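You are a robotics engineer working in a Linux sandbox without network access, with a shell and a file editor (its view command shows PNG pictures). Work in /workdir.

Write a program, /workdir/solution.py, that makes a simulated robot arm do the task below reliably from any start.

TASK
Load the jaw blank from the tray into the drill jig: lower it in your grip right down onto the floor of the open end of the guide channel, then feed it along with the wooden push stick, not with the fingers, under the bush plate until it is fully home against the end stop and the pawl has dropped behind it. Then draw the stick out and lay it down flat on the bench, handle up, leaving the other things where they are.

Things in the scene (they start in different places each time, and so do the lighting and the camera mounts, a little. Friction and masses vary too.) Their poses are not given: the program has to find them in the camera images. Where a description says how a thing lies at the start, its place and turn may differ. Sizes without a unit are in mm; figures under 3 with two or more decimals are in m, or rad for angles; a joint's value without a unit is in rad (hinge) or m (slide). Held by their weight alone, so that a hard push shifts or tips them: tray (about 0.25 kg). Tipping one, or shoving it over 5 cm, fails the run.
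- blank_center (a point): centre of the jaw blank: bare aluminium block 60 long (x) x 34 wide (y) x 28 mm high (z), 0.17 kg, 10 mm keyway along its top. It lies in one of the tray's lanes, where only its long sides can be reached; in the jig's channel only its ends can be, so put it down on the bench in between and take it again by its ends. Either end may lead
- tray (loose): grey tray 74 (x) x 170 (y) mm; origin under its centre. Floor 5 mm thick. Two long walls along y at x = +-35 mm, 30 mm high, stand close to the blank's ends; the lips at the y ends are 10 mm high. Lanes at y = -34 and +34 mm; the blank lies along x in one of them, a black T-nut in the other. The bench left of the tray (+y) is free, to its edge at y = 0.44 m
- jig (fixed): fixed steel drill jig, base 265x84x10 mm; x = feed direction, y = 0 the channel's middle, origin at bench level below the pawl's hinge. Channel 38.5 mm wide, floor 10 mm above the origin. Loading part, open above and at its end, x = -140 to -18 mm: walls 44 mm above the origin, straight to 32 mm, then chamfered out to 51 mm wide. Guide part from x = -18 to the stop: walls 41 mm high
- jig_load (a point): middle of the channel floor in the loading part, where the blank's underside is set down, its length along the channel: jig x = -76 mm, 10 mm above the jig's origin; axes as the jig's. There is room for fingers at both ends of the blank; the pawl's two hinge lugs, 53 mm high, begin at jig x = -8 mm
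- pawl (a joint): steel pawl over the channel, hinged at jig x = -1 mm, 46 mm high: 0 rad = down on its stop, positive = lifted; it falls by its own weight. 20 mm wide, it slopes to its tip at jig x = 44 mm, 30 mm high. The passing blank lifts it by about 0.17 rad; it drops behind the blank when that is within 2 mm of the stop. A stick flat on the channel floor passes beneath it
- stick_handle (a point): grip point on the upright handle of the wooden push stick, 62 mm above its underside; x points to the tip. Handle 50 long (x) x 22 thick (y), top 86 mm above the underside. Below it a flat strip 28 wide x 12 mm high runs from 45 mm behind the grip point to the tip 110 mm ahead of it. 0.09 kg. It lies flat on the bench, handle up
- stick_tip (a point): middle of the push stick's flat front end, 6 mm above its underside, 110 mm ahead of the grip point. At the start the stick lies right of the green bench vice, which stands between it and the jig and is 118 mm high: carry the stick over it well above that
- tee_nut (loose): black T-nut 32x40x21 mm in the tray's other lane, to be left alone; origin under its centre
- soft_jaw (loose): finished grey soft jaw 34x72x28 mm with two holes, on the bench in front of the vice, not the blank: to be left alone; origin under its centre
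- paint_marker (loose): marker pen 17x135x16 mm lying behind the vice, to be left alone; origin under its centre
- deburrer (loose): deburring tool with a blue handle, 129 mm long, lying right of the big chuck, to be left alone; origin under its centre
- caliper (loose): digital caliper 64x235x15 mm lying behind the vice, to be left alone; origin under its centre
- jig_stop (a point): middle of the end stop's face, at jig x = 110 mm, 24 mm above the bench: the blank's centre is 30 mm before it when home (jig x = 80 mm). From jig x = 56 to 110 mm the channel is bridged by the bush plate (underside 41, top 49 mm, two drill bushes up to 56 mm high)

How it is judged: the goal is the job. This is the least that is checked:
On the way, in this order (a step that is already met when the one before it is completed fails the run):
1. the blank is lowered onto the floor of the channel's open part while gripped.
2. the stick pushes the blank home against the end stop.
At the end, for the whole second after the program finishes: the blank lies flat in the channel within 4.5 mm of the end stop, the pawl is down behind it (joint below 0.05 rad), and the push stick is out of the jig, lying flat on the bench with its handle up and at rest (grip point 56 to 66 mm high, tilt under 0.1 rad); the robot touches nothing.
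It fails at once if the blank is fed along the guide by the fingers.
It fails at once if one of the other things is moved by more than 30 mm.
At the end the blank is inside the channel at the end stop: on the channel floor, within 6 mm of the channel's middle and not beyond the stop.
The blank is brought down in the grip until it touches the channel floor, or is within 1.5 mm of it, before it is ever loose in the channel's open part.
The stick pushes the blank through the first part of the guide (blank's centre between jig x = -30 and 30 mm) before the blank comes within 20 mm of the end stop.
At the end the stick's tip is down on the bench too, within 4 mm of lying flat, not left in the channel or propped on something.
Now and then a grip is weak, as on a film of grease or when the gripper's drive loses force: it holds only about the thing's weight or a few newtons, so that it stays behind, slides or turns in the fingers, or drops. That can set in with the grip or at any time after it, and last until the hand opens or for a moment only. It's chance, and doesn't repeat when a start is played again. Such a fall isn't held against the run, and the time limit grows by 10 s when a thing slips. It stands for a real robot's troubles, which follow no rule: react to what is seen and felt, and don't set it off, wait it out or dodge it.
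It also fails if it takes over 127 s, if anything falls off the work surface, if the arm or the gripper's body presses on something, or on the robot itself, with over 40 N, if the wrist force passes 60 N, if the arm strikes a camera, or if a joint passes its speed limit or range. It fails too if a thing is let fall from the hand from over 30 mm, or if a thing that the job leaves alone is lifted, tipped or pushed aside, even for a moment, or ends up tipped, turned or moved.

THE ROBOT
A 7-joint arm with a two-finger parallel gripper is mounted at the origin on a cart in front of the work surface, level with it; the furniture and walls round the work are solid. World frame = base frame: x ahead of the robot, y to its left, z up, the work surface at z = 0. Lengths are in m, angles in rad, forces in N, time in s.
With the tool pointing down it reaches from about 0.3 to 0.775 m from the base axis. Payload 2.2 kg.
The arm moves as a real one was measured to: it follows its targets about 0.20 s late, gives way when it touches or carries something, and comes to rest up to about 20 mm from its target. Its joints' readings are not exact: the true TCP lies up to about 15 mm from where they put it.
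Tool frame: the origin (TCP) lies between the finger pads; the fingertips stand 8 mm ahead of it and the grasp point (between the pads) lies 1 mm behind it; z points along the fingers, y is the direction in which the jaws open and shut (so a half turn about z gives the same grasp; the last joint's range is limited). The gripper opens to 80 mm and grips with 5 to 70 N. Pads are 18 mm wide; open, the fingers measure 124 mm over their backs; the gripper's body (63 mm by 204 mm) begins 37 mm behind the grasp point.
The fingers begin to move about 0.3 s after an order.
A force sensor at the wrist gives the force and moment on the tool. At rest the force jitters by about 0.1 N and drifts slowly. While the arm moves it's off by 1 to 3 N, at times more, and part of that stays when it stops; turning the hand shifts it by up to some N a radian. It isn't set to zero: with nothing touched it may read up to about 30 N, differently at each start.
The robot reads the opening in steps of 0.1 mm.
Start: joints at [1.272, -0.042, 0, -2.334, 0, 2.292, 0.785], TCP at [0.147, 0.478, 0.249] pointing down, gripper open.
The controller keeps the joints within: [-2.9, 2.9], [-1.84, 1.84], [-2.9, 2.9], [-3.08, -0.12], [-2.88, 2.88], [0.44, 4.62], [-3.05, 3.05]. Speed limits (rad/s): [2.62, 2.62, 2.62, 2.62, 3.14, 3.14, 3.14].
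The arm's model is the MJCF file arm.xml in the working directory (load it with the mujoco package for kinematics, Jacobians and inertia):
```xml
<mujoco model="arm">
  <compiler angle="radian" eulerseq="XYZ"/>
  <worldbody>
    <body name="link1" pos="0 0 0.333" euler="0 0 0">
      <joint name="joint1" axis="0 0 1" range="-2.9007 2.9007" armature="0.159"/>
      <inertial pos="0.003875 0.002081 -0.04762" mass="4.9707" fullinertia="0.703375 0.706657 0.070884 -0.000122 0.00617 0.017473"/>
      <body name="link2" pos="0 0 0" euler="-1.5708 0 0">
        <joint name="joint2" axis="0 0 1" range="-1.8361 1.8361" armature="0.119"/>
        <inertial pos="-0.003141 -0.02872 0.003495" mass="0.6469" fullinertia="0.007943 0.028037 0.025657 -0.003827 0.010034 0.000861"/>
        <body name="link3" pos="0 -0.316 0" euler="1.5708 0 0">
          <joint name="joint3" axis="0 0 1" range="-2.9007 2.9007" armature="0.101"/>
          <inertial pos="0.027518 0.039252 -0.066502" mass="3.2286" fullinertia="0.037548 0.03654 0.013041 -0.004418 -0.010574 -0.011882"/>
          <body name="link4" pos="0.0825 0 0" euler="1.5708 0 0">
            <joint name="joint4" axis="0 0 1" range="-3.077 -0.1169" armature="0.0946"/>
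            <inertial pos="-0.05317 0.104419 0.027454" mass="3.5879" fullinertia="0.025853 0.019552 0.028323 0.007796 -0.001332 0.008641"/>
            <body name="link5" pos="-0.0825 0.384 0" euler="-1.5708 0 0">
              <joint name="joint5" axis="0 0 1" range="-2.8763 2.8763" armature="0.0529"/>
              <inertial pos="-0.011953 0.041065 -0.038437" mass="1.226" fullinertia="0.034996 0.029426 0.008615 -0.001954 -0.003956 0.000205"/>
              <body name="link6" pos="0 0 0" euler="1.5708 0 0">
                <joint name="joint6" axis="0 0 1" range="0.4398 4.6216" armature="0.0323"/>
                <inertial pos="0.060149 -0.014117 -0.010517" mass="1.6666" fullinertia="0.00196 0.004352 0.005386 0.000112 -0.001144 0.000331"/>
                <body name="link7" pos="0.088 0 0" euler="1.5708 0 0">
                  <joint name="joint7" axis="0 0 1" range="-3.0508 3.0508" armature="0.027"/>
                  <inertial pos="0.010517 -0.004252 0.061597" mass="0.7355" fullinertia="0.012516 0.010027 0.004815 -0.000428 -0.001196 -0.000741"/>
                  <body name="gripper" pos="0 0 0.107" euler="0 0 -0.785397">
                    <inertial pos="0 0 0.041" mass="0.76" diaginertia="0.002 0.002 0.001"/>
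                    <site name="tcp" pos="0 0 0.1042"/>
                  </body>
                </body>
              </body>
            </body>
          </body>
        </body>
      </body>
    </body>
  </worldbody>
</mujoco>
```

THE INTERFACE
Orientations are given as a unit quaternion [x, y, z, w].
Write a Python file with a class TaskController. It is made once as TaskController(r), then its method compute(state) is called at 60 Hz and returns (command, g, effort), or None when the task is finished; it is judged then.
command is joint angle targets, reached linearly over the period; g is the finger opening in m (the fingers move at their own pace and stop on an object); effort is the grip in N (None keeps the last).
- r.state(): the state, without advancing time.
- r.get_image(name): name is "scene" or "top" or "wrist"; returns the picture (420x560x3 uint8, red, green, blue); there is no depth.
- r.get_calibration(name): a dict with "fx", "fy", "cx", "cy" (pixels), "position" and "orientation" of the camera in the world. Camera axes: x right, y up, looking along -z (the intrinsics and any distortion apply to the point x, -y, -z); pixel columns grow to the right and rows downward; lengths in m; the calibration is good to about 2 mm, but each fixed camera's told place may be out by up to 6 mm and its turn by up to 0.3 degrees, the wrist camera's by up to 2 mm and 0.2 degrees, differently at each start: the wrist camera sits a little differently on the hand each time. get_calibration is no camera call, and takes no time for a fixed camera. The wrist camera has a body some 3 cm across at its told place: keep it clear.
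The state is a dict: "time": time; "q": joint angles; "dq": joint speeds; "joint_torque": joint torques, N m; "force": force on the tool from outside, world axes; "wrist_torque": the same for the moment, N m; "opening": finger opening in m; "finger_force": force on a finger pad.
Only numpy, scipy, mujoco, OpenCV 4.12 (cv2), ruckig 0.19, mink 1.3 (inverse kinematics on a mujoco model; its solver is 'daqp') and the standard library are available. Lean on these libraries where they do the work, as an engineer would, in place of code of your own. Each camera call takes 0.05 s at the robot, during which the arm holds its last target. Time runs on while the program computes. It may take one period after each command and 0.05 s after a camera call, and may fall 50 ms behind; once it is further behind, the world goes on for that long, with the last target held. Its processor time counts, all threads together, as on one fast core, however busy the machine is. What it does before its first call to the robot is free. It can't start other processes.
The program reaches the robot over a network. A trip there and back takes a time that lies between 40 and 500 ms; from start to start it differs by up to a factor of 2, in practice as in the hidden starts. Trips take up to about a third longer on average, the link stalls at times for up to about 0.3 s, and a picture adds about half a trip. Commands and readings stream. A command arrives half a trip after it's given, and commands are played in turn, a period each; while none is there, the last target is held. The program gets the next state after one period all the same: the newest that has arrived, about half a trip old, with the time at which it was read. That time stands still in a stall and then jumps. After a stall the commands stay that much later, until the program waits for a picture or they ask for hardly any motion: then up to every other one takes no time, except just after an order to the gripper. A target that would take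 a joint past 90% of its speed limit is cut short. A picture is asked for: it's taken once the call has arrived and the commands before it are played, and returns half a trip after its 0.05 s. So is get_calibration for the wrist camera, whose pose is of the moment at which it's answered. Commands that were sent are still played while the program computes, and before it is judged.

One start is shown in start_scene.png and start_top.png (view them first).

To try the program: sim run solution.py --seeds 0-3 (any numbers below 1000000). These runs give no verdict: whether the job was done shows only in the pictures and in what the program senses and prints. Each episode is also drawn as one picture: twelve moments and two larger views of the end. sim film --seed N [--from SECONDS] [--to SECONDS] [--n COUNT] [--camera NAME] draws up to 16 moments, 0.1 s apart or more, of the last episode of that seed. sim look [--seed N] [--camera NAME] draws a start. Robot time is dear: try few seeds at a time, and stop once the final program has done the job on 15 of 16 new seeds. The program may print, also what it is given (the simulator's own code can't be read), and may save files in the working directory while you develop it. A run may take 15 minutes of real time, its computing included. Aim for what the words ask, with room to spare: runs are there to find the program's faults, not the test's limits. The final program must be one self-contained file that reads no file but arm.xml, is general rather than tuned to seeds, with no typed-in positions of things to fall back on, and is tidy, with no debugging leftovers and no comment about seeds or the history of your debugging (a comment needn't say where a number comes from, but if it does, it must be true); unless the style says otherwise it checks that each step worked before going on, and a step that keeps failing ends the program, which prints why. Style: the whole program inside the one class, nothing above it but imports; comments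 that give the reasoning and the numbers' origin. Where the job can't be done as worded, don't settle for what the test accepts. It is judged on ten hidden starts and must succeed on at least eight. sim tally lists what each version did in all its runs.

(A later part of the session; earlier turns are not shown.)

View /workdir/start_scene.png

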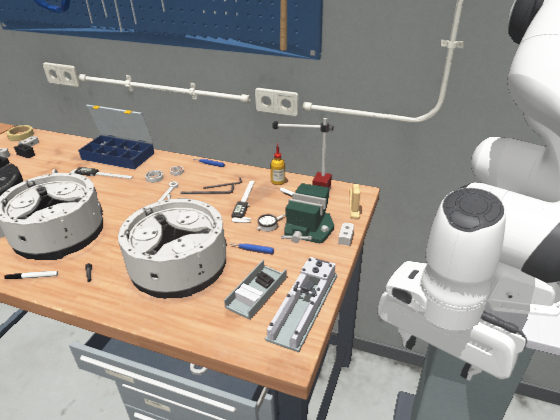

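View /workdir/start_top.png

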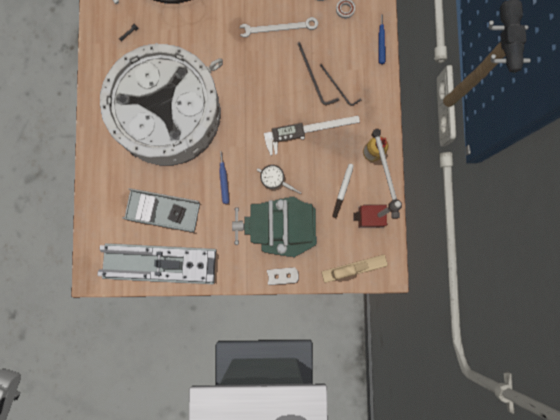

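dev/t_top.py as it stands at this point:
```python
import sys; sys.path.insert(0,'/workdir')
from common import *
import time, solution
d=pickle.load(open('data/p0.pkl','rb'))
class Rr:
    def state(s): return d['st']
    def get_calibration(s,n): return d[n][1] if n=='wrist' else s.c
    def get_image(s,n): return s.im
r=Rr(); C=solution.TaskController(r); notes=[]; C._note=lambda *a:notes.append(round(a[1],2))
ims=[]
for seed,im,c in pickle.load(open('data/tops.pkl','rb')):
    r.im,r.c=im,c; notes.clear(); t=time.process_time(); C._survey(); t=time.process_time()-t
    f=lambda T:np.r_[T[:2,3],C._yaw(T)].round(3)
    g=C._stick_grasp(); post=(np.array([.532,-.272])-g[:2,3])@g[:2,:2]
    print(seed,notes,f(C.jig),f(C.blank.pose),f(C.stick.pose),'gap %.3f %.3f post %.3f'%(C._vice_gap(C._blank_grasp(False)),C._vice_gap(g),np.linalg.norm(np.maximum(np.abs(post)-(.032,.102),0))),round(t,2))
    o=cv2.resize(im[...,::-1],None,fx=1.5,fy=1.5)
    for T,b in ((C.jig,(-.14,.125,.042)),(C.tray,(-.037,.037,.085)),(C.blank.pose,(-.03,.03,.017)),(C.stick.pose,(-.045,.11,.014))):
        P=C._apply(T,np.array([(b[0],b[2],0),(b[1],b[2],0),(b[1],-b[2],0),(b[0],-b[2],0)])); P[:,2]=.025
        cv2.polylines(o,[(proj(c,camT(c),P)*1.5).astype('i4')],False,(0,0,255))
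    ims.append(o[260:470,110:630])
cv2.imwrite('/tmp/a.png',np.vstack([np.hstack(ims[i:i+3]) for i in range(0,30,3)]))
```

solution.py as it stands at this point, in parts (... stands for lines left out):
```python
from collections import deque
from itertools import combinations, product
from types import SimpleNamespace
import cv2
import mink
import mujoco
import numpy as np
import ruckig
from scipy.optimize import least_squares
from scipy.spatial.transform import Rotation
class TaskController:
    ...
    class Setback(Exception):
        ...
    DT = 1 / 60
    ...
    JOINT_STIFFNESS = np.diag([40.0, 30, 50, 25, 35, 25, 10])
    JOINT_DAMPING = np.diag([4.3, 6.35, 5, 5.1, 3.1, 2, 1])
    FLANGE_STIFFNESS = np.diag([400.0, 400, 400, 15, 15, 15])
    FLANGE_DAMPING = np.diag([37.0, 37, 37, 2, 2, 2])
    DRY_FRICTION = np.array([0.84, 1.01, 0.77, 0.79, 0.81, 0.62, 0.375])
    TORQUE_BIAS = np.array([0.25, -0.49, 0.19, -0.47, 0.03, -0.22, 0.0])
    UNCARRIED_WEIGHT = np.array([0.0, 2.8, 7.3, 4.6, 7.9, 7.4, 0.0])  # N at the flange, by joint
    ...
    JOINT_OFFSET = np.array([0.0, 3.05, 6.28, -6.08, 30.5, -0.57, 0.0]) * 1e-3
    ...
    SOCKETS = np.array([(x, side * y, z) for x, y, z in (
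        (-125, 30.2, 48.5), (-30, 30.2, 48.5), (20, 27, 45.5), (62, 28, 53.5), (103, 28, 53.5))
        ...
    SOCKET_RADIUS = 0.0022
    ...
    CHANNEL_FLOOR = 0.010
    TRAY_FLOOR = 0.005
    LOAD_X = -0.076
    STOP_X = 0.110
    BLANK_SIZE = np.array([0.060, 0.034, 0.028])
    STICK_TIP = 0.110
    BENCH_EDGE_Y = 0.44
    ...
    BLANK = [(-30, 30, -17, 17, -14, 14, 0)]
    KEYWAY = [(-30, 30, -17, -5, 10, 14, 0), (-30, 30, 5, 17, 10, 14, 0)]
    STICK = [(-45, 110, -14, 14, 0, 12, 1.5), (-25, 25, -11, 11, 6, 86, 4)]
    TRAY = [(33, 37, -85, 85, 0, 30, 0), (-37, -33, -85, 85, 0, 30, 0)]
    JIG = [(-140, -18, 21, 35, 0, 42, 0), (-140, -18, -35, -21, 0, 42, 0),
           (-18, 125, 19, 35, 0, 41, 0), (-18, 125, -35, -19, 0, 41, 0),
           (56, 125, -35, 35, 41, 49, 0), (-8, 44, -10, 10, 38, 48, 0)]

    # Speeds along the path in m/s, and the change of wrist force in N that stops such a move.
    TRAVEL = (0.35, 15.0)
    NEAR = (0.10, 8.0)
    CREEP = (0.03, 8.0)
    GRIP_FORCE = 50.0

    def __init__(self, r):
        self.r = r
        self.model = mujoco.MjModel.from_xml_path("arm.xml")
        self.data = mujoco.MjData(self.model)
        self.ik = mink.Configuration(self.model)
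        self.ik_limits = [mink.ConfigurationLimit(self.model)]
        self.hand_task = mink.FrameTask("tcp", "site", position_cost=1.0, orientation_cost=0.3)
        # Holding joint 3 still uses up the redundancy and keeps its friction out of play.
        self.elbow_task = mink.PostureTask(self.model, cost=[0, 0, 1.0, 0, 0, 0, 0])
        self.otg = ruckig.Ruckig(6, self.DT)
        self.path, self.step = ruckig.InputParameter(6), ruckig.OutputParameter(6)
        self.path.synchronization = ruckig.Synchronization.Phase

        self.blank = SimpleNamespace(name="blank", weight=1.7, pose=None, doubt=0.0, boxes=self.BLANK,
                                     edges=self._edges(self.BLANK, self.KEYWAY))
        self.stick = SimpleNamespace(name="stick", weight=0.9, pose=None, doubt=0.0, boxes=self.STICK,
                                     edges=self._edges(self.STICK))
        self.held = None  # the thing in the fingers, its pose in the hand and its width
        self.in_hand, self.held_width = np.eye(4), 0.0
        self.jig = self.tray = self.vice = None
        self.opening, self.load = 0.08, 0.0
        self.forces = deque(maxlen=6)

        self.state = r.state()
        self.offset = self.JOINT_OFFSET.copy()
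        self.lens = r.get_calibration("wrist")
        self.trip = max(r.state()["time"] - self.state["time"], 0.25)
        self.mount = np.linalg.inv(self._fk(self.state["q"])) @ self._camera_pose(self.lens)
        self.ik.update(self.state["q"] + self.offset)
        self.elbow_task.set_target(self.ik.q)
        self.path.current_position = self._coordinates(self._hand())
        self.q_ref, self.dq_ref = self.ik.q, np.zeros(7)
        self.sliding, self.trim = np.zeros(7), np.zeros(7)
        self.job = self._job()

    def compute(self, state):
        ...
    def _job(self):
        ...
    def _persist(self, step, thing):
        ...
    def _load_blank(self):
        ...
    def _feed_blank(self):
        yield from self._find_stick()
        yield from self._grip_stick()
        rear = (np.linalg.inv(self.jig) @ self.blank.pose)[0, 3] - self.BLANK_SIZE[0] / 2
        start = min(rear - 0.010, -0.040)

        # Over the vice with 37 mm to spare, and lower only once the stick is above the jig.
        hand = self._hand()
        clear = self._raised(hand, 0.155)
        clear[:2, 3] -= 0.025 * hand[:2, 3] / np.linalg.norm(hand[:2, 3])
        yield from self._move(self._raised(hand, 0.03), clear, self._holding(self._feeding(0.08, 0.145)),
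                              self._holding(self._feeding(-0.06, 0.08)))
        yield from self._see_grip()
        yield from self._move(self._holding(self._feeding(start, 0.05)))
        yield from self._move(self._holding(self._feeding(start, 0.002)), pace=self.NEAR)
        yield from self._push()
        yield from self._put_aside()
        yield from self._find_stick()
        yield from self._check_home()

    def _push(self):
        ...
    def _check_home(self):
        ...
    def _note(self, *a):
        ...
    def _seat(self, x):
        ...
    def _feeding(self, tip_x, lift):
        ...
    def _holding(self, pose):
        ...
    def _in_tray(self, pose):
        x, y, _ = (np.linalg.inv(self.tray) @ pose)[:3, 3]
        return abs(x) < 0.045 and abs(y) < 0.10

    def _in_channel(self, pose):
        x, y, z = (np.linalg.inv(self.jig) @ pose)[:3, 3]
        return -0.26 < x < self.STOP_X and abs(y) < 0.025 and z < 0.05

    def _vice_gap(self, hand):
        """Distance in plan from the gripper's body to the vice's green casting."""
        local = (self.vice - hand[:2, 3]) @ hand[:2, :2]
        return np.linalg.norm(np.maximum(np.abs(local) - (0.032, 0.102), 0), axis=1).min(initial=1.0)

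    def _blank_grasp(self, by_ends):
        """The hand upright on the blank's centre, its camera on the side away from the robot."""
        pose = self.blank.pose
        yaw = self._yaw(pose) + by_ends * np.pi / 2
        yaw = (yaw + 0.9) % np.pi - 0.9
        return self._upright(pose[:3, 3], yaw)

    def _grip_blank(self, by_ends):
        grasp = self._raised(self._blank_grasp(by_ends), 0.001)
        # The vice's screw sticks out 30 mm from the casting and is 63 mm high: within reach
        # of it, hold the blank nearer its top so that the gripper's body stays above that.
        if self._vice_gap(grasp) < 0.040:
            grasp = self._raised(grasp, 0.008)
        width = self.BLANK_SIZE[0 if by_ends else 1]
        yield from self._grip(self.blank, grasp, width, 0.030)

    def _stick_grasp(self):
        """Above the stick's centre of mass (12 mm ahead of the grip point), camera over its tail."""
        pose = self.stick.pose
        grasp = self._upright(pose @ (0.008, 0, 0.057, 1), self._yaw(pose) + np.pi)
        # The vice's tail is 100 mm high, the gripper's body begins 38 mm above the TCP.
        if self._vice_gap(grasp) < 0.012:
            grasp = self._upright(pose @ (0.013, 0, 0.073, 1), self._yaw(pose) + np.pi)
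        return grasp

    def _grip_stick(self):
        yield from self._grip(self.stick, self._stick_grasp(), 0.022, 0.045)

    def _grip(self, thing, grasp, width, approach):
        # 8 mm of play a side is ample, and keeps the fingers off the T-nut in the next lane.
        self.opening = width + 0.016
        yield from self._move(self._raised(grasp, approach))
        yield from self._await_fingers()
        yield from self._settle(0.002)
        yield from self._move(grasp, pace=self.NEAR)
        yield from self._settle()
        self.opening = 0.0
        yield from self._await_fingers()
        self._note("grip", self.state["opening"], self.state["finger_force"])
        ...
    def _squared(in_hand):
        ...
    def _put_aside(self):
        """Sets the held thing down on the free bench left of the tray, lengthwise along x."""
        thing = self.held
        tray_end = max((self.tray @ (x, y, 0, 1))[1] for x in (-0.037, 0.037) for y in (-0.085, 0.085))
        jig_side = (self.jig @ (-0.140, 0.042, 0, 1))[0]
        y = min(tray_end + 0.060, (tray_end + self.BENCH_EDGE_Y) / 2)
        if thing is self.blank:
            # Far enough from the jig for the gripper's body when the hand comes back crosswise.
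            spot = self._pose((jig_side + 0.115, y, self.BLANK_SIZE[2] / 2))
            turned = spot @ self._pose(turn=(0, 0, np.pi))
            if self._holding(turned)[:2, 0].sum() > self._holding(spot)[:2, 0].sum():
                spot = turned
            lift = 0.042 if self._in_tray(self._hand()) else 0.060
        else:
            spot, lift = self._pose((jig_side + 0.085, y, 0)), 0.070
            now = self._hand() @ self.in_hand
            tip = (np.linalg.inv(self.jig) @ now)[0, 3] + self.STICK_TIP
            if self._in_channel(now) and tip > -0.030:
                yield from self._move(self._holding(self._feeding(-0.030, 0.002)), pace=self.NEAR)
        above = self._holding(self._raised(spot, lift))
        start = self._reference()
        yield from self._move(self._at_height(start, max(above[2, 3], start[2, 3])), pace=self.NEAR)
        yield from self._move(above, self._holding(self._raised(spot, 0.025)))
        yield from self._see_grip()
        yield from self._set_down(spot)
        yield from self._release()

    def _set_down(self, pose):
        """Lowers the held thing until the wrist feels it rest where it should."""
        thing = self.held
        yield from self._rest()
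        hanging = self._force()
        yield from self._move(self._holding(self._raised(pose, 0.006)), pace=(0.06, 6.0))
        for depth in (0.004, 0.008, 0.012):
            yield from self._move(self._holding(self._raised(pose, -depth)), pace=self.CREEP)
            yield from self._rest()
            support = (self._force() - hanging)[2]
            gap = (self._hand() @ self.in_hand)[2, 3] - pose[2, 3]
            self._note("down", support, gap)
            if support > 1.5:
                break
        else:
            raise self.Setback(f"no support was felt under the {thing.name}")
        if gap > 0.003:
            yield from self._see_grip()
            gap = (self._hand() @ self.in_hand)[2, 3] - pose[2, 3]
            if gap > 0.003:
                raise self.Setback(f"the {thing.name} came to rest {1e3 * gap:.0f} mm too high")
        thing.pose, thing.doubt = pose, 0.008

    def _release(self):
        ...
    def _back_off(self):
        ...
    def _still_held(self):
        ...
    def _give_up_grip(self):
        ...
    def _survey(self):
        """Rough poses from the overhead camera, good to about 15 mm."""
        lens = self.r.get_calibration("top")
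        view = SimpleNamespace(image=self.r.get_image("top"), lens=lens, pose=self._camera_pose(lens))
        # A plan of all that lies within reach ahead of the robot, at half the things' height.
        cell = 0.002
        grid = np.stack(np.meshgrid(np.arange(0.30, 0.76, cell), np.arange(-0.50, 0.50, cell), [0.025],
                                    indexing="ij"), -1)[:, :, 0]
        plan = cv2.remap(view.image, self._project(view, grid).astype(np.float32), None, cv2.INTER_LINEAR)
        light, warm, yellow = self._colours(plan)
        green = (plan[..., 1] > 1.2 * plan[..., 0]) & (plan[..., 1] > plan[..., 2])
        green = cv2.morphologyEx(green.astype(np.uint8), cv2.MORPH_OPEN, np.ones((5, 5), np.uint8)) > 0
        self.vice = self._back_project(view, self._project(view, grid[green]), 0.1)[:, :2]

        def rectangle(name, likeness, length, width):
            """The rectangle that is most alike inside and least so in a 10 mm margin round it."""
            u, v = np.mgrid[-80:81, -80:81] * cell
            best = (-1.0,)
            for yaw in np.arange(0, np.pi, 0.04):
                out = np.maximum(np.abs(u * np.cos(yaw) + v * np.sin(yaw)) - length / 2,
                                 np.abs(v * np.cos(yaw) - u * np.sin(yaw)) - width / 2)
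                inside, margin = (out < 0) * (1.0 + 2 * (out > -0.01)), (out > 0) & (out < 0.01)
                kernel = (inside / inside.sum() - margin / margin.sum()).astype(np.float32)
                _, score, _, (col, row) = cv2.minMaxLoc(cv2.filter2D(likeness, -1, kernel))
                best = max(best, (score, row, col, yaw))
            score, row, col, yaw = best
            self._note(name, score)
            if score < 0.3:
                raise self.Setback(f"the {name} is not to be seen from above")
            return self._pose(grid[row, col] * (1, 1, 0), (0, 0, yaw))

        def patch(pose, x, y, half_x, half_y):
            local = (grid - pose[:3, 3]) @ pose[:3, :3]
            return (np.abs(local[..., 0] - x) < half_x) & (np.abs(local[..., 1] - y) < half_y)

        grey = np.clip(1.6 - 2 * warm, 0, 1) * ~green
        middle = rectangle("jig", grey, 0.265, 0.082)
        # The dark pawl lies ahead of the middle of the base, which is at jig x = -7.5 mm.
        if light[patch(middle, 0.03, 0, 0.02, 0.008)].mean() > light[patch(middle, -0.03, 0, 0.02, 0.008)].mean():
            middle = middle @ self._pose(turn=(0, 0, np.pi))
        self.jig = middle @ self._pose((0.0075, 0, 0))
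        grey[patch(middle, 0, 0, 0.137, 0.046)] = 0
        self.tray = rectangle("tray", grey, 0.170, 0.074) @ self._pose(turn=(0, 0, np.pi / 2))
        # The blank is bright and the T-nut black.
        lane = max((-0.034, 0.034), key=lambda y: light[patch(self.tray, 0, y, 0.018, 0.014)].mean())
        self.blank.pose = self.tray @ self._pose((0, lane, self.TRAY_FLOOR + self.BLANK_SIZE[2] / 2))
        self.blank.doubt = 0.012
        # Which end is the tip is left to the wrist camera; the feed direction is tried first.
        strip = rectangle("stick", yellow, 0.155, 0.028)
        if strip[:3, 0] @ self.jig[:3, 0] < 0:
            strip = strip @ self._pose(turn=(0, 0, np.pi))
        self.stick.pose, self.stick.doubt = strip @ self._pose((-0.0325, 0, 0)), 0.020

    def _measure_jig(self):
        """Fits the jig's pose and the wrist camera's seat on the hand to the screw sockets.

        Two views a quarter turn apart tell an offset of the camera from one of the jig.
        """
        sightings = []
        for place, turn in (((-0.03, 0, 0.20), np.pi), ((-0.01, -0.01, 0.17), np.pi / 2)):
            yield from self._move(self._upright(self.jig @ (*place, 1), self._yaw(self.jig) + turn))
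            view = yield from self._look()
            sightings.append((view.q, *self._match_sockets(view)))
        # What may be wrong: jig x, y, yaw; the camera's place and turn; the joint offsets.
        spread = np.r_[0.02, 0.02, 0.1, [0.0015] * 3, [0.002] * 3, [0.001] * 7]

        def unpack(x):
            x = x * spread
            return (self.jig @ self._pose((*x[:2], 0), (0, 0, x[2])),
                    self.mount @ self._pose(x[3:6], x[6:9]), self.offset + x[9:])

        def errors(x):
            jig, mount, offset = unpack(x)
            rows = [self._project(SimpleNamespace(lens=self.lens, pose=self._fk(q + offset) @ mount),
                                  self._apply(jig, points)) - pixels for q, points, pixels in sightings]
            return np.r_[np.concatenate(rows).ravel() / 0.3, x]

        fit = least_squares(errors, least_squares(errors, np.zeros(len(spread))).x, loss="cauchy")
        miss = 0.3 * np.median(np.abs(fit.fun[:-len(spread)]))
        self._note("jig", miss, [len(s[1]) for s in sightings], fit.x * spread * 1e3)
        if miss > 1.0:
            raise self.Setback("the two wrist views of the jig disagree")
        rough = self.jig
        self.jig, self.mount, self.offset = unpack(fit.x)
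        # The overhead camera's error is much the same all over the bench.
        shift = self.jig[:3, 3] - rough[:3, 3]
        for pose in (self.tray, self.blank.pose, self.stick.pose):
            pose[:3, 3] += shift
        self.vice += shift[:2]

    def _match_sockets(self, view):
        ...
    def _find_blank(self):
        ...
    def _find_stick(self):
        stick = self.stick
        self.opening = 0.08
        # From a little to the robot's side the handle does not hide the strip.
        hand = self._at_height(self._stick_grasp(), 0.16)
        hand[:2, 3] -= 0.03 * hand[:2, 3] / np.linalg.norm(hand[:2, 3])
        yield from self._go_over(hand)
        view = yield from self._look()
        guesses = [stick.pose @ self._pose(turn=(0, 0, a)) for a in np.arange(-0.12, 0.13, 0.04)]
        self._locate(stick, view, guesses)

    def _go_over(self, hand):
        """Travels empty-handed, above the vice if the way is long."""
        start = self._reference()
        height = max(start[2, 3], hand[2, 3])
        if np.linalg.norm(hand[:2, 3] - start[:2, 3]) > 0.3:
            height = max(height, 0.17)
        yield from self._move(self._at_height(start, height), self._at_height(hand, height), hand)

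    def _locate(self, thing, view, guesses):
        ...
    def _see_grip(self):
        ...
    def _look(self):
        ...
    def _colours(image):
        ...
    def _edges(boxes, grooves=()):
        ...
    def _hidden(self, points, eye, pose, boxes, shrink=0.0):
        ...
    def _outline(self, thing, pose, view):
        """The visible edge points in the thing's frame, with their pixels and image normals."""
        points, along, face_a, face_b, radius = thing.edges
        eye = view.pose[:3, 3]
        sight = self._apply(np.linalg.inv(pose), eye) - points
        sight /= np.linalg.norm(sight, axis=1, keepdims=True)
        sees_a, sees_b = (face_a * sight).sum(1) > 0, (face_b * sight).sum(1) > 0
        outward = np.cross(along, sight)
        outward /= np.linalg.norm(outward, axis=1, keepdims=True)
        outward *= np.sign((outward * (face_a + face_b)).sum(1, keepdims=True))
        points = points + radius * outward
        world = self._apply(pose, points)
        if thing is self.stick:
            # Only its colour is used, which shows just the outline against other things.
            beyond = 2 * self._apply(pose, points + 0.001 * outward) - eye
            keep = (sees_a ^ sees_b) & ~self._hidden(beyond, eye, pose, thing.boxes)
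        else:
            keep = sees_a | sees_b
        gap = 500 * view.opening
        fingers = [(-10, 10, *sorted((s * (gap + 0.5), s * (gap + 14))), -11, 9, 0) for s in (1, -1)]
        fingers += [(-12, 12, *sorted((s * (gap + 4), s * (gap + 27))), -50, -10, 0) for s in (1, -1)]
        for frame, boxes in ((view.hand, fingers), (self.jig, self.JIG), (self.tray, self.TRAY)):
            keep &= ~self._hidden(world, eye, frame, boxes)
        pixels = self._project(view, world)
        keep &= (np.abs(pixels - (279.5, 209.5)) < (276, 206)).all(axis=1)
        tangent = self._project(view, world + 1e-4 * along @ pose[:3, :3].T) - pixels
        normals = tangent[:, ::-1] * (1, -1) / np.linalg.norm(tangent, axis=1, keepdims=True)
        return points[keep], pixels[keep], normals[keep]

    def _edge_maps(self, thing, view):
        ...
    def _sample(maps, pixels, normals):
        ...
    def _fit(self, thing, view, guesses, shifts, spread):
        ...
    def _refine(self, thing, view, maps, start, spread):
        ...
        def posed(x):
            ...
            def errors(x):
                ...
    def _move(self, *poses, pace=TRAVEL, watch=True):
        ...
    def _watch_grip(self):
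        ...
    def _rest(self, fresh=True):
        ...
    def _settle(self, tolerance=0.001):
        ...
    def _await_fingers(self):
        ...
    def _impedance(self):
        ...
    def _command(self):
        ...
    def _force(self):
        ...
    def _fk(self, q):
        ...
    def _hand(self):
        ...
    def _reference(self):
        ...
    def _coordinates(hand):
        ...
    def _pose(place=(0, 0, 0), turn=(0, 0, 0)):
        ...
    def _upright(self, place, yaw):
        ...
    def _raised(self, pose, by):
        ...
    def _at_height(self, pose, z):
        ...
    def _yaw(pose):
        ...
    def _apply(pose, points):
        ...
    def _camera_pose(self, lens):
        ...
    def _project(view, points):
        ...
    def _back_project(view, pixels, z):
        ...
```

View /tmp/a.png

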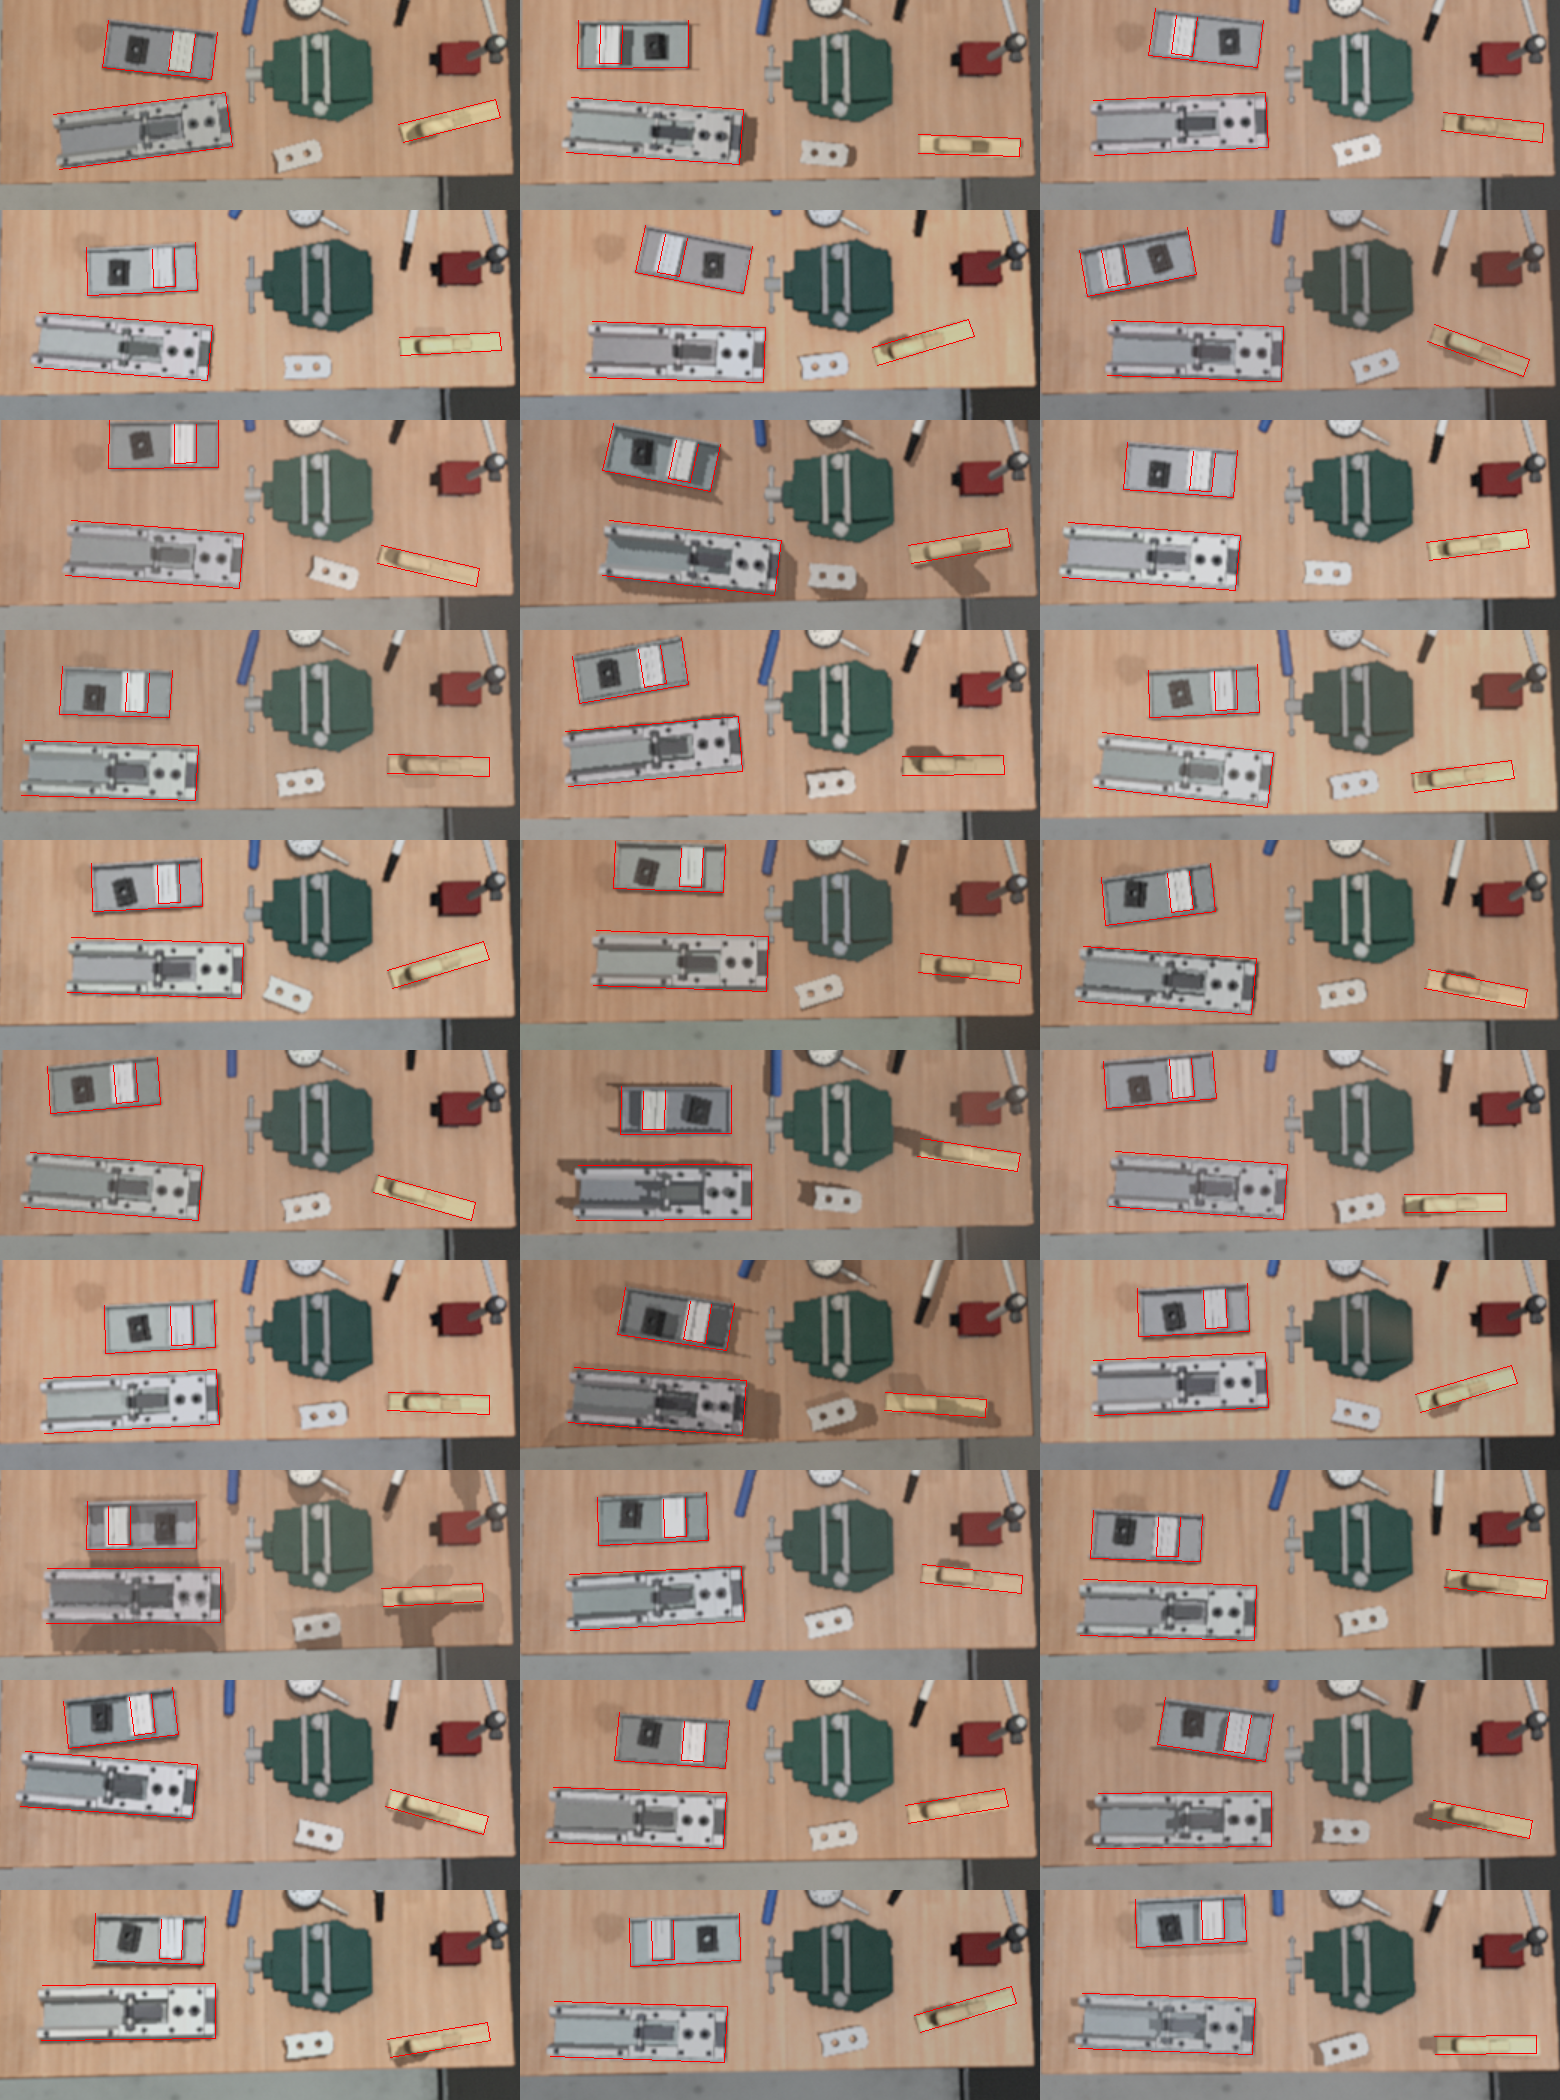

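```bash
cd /workdir; mv solution.py dev/src.py; python - <<'E'
import re
p='dev/src.py'; s=open(p).read()
def rep(a,b,end=None):
    global s
    i=s.index(a); j=i+len(a) if end is None else s.index(end,i)
    s=s[:i]+b+s[j:]
rep("self.jig = self.tray = self.vice = None","self.jig = self.tray = self.obstacles = None")
rep("    def _vice_gap(self, hand):",'''    def _fingers(self, opening):
        """Boxes in the hand's frame round the two pads and the two fingers behind them."""
        half = 500 * opening
        return [(-wide, wide, *sorted((side * (half + inner), side * (half + outer))), *reach, 0)
                for side in (1, -1) for wide, inner, outer, reach in ((10, 0.5, 14, (-11, 9)), (12, 4, 24, (-40, -10)))]

    def _clearance(self, pose, boxes):
        """Distance from boxes at this pose to the nearest obstacle."""
        local = self._apply(np.linalg.inv(pose), self.obstacles)
        local = local[np.abs(local).max(axis=1) < 0.16]
        limits = np.reshape(np.array(boxes)[:, :6], (-1, 1, 3, 2)) * 1e-3
        outside = np.maximum(limits[..., 0] - local, local - limits[..., 1])
        return (np.linalg.norm(np.maximum(outside, 0), axis=2) + np.minimum(outside.max(axis=2), 0)).min(initial=0.1)

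''',"    def _blank_grasp")
rep("        # The vice's screw sticks out",'''        # Next to the vice's screw, hold the blank nearer its top to keep the gripper's body off it.
        if self._clearance(grasp, self.BODY) < 0.008:
            grasp = self._raised(grasp, 0.008)
''',"        width = self.BLANK_SIZE")
rep("    def _stick_grasp(self):",'''    def _stick_grasp(self):
        """The camera over the tail; if there is room, deep and near the centre of mass.

        That lies 12 mm ahead of the grip point. The other choices draw back and lean away
        from the dial stand's post, or go higher and further ahead to clear the vice.
        """
        pose, best = self.stick.pose, (-1.0, None)
        for x, z, lean in ((8, 57, 0), (0, 57, 0), (13, 64, 0), (-7, 58, 0), (-7, 60, -0.2),
                           (13, 68, 0.25), (-9, 60, -0.4), (13, 73, 0.3)):
            grasp = self._upright(pose @ (x * 1e-3, 0, z * 1e-3, 1), self._yaw(pose) + np.pi)
            grasp = grasp @ self._pose(turn=(0, -lean, 0))
            room = min(self._clearance(self._raised(grasp, up), self.BODY) for up in (0, 0.05))
            if room > 0.012:
                return grasp
            best = max(best, (room, grasp), key=lambda b: b[0])
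        return best[1]

''',"    def _grip_stick")
rep('''        tray_end = max(''','''        spot = self._free_spot(thing)
        if thing is self.blank:
            turned = spot @ self._pose(turn=(0, 0, np.pi))
            if self._holding(turned)[:2, 0].sum() > self._holding(spot)[:2, 0].sum():
                spot = turned
            lift = 0.040 if self._in_tray(self._hand()) else 0.060
        else:
            lift = 0.070
''',"            now = self._hand() @ self.in_hand")
rep("    def _set_down(self, pose):",'''    def _free_spot(self, thing):
        """The place left of the tray with most room for the thing and the hand, off the edge."""
        def merit(spot):
            room = self._clearance(spot, thing.boxes)
            if thing is self.blank:
                # The hand lets go of its sides and comes back crosswise for its ends.
                for yaw, opening in ((0, 0.050), (np.pi / 2, 0.076)):
                    hand = self._upright(spot[:3, 3], yaw)
                    room = min(room, self._clearance(hand, self.BODY + self._fingers(opening)))
            to_edge = self.BENCH_EDGE_Y - spot[1, 3] - self.BLANK_SIZE[1] / 2
            return 2 * min(room, 0.022) + min(to_edge, 0.04) - 0.05 * np.linalg.norm(spot[:2, 3])

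        if thing.spot is None:
            x, y, _ = self.tray[:3, 3]
            z = self.BLANK_SIZE[2] / 2 if thing is self.blank else 0.0
            thing.spot = max((self._pose((x + dx, spot_y, z)) for dx in np.arange(-0.03, 0.111, 0.01)
                              for spot_y in np.arange(self.BENCH_EDGE_Y - 0.025, y + 0.11, -0.01)), key=merit)
            self._note("spot", thing.spot[:3, 3], merit(thing.spot))
        return thing.spot

    def _set_down(self, pose):''')
s=s.replace("pose=None, doubt=0.0, boxes","pose=None, doubt=0.0, spot=None, boxes")
rep("        green = (plan[..., 1]","",'\n        def rectangle')
rep("np.arange(0.30, 0.76, cell)","np.arange(0.30, 0.80, cell)")
rep("        grey = np.clip(1.6 - 2 * warm, 0, 1) * ~green","        grey = np.clip(1.6 - 2 * warm, 0, 1)")
rep('''
    def _measure_jig''','''
        # Obstacles, as columns of points. Heights were triangulated from pictures: the vice's
        # casting 105 mm, the chuck behind the tray 120, the vice's screw and the rest 63 at most.
        jig, tray = patch(middle, 0, 0, 0.1325, 0.036), patch(self.tray, 0, 0, 0.037, 0.085)
        bench = np.zeros(warm.shape, np.uint8)
        wood = cv2.morphologyEx((np.abs(warm - 1) < 0.4).astype(np.uint8), cv2.MORPH_OPEN, np.ones((7, 7), np.uint8))
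        cv2.fillConvexPoly(bench, cv2.convexHull(cv2.findNonZero(wood)), 1)
        bench = cv2.erode(bench, np.ones((9, 9), np.uint8)) > 0
        rest = bench & (warm < 0.45) & ~patch(middle, 0, 0, 0.145, 0.052) & ~patch(self.tray, 0, 0, 0.047, 0.095)
        dark = (rest & (light < np.median(light[wood > 0]) - 0.45)).astype(np.uint8)
        casting = cv2.morphologyEx(dark, cv2.MORPH_OPEN, np.ones((12, 12), np.uint8)) > 0
        chuck = rest & (grid[..., 1] > self.tray[1, 3]) & (grid[..., 0] > self.tray[0, 3])
        columns = []
        for mask, height in ((jig, 0.050), (tray, 0.030), (rest, 0.063), (casting, 0.105), (chuck, 0.120)):
            rim = mask & (cv2.erode(mask.astype(np.uint8), np.ones((3, 3), np.uint8)) == 0)
            feet = self._back_project(view, self._project(view, grid[rim][::3]), min(height, 0.06))
            columns += [feet * (1, 1, 0) + (0, 0, z) for z in np.arange(height, 0, -0.02)]
        # The dial stand's post rises from its red base, 17 mm right of the middle, and has
        # a knob on the robot's side near its top. These points are the post's and knob's skin.
        red = bench & (plan[..., 0] > 1.25 * plan[..., 1]) & (plan[..., 1] < 1.13 * plan[..., 2])
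        red = cv2.morphologyEx(red.astype(np.uint8), cv2.MORPH_OPEN, np.ones((12, 12), np.uint8)) > 0
        if red.any():
            foot = self._back_project(view, self._project(view, grid[red]), 0.05).mean(axis=0) * (1, 1, 0)
            columns += [[foot + (x, y - 0.017, z)] for x, y in ((0, 0.007), (-0.007, 0), (-0.005, 0.005))
                        for z in np.arange(0.06, 0.25, 0.01)]
            columns += [[foot + (x, -0.007, z)] for x in (0, -0.014, -0.028) for z in (0.205, 0.225)]
            self._note("stand", foot)
        self.obstacles = np.concatenate(columns)

    def _measure_jig''')
rep("        self.vice += shift[:2]","        self.obstacles += shift")
rep("        gap = 500 * view.opening","        fingers = self._fingers(view.opening)\n","        for frame, boxes in ((view.hand")
rep("\n    # Speeds along the path",'''    BODY = [(-32, 32, -102, 102, -104, -38, 0), (55, 87, -32, 0, -100, -68, 0)]  # the gripper's, and the camera

    # Speeds along the path''')
rep("        hand[:2, 3] -= 0.03 * hand[:2, 3] / np.linalg.norm(hand[:2, 3])","        hand = self._sidestep(hand)")
rep('''        clear = self._raised(hand, 0.155)
''','''        clear = self._sidestep(self._raised(hand, 0.155))
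''',"        yield from self._move(self._raised(hand, 0.03)")
rep("    def _go_over",'''    def _sidestep(self, hand):
        """The hand moved 30 mm along its jaws' axis, towards the robot and away from the dial stand."""
        return hand @ self._pose((0, -0.03 * np.sign(hand[:2, 1] @ hand[:2, 3]), 0))

    def _go_over''')
open(p,'w').write(s)
t=open('dev/t_top.py').read()
t=t.replace("import time, solution","import time, src as solution").replace("notes.append(round(a[1],2))","notes.append(np.round(a[1],3))")
i=t.index("    g=C._stick"); j=t.index("    o=cv2")
t=t[:i]+'''    g=C._stick_grasp(); G=np.linalg.inv(C.stick.pose)@g; C.blank.spot=C.stick.spot=None; t2=time.process_time(); sb=C._free_spot(C.blank); ss=C._free_spot(C.stick); t2=time.process_time()-t2
    print(seed,*notes,'blank room %.3f'%C._clearance(C._blank_grasp(False),C.BODY),G[:3,3],G[0,2].round(2),'%.3f'%C._clearance(g,C.BODY),len(C.obstacles),round(t,2),round(t2,2))
'''+t[j:]
t=t.replace("(C.stick.pose,(-.045,.11,.014))):","(C.stick.pose,(-.045,.11,.014)),(sb,(-.03,.03,.017)),(ss,(-.045,.11,.014))):")
t=t.replace("    ims.append(o[260:470,110:630])","""    for P in C.obstacles:
        if P[2]>.061:
            u=(proj(c,camT(c),P*(1,1,0)+(0,0,.05))*1.5).astype(int); cv2.circle(o,tuple(map(int,u)),0,(255,0,0) if P[2]<.07 else (0,255,0))
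    ims.append(o[200:470,90:630])""").replace("range(0,30,3)","(3,9,15,18,21,24)")
open('dev/t_top.py','w').write(t)
E
python dev/t_top.py
```

View /tmp/a.png

```text
1 0.914 0.904 0.912 [ 0.533 -0.256  0.   ] [0.588 0.365 0.014] [0.528 0.315 0.   ] blank room 0.002 [0.008 0.    0.057] 0.0 0.027 4703 1.46 0.31
2 0.88 0.904 0.892 [ 0.533 -0.257  0.   ] [0.628 0.385 0.014] [0.538 0.385 0.   ] blank room 0.027 [-0.007 -0.     0.058] 0.0 0.032 4525 1.47 0.13
3 0.869 0.92 0.875 [ 0.533 -0.259  0.   ] [0.606 0.385 0.014] [0.546 0.305 0.   ] blank room -0.008 [-0.007  0.     0.058] 0.0 0.007 4589 1.52 0.36
4 0.856 0.889 0.826 [ 0.534 -0.259  0.   ] [0.594 0.375 0.014] [0.544 0.345 0.   ] blank room 0.025 [-0.     0.     0.057] 0.0 0.023 4719 1.45 0.24
5 0.886 0.919 0.713 [ 0.534 -0.258  0.   ] [0.538 0.375 0.014] [0.528 0.295 0.   ] blank room 0.003 [0.013 0.    0.064] 0.0 -0.003 4788 1.48 0.36
6 0.896 0.87 0.737 [0.616 0.415 0.014] [0.646 0.405 0.   ] blank room 0.027 [0.008 0.    0.057] 0.0 0.028 4511 1.37 0.05
10 0.894 0.912 0.786 [ 0.535 -0.257  0.   ] [0.578 0.375 0.014] [0.568 0.335 0.   ] blank room -0.006 [0.008 0.    0.057] 0.0 0.036 4491 1.36 0.29
11 0.837 0.882 0.889 [ 0.534 -0.259  0.   ] [0.548 0.385 0.014] [0.548 0.345 0.   ] blank room 0.015 [0.008 0.    0.057] 0.0 0.032 4718 1.27 0.24
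12 0.851 0.892 0.883 [ 0.533 -0.258  0.   ] [0.598 0.375 0.014] [0.538 0.345 0.   ] blank room 0.018 [0.008 0.    0.057] 0.0 0.032 4759 1.26 0.22
13 0.876 0.92 0.533 [ 0.534 -0.257  0.   ] [0.61  0.375 0.014] [0.53  0.385 0.   ] blank room 0.027 [0.008 0.    0.057] 0.0 0.024 4392 1.23 0.11
14 0.839 0.853 0.89 [ 0.531 -0.259  0.   ] [0.634 0.395 0.014] [0.544 0.395 0.   ] blank room 0.006 [ 0.008 -0.     0.057] 0.0 0.032 4514 1.28 0.09
15 0.847 0.893 0.658 [0.6   0.375 0.014] [0.54  0.305 0.   ] blank room -0.006 [ 0.008 -0.     0.057] 0.0 0.014 4825 1.21 0.29
16 0.875 0.878 0.902 [ 0.534 -0.259  0.   ] [0.556 0.375 0.014] [0.546 0.335 0.   ] blank room 0.006 [ 0.008 -0.     0.057] 0.0 0.028 4742 1.25 0.24
17 0.863 0.891 0.806 [0.564 0.375 0.014] [0.564 0.335 0.   ] blank room 0.001 [ 0.008 -0.     0.057] 0.0 0.033 4527 1.27 0.25
18 0.863 0.889 0.591 [ 0.532 -0.26   0.   ] [0.612 0.385 0.014] [0.532 0.385 0.   ] blank room 0.027 [0.    0.    0.057] 0.0 0.036 4683 1.3 0.12
19 0.846 0.876 0.891 [ 0.533 -0.259  0.   ] [0.642 0.405 0.014] [0.552 0.395 0.   ] blank room 0.007 [ 0.008 -0.     0.057] 0.0 0.030 4457 1.28 0.07
20 0.856 0.873 0.859 [0.582 0.355 0.014] [0.522 0.325 0.   ] blank room 0.027 [0.008 0.    0.057] 0.0 0.024 5814 1.43 0.31
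21 0.864 0.888 0.886 [ 0.534 -0.259  0.   ] [0.56  0.405 0.014] [0.56  0.375 0.   ] blank room -0.008 [ 0.008 -0.     0.057] 0.0 0.013 4531 1.54 0.15
22 0.879 0.911 0.844 [ 0.535 -0.255  0.   ] [0.582 0.355 0.014] [0.522 0.315 0.   ] blank room -0.003 [0.008 0.    0.057] 0.0 0.030 4751 1.59 0.3
23 0.893 0.9 0.889 [ 0.533 -0.255  0.   ] [0.594 0.375 0.014] [0.534 0.325 0.   ] blank room 0.007 [0.008 0.    0.057] 0.0 0.019 4615 1.5 0.27
24 0.884 0.912 0.781 [ 0.534 -0.26   0.   ] [0.598 0.375 0.014] [0.548 0.325 0.   ] blank room 0.009 [0.013 0.    0.064] 0.0 0.012 4817 1.46 0.28
25 0.822 0.856 0.735 [ 0.534 -0.256  0.   ] [0.6   0.375 0.014] [0.55  0.345 0.   ] blank room 0.027 [ 0.008 -0.     0.057] 0.0 0.036 4453 1.43 0.21
26 0.861 0.89 0.598 [ 0.535 -0.257  0.   ] [0.61  0.385 0.014] [0.54  0.355 0.   ] blank room -0.006 [-0.007 -0.     0.058] 0.0 0.009 4525 1.32 0.2
27 0.876 0.877 0.871 [ 0.533 -0.257  0.   ] [0.614 0.385 0.014] [0.634 0.385 0.   ] blank room 0.027 [-0.007  0.     0.058] 0.0 0.001 4674 1.37 0.1
28 0.845 0.855 0.877 [ 0.534 -0.258  0.   ] [0.638 0.395 0.014] [0.588 0.375 0.   ] blank room -0.001 [-0.007  0.     0.058] 0.0 0.017 4733 1.32 0.17
29 0.886 0.925 0.755 [ 0.533 -0.258  0.   ] [0.592 0.365 0.014] [0.532 0.325 0.   ] blank room 0.010 [0.008 0.    0.057] 0.0 0.032 4770 1.4 0.28
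30 0.856 0.869 0.893 [ 0.534 -0.258  0.   ] [0.588 0.365 0.014] [0.528 0.295 0.   ] blank room -0.006 [-0.007  0.     0.058] 0.0 0.024 4743 1.4 0.36
31 0.859 0.862 0.775 [ 0.534 -0.257  0.   ] [0.61  0.385 0.014] [0.55  0.335 0.   ] blank room -0.006 [0.008 0.    0.057] 0.0 0.036 4675 1.48 0.28
32 0.843 0.893 0.768 [ 0.533 -0.258  0.   ] [0.588 0.365 0.014] [0.528 0.305 0.   ] blank room 0.017 [0.008 0.    0.057] 0.0 0.032 4844 1.47 0.35
33 0.828 0.878 0.723 [ 0.531 -0.262  0.   ] [0.598 0.375 0.014] [0.558 0.325 0.   ] blank room -0.006 [0.008 0.    0.057] 0.0 0.038 4846 1.55 0.28
```

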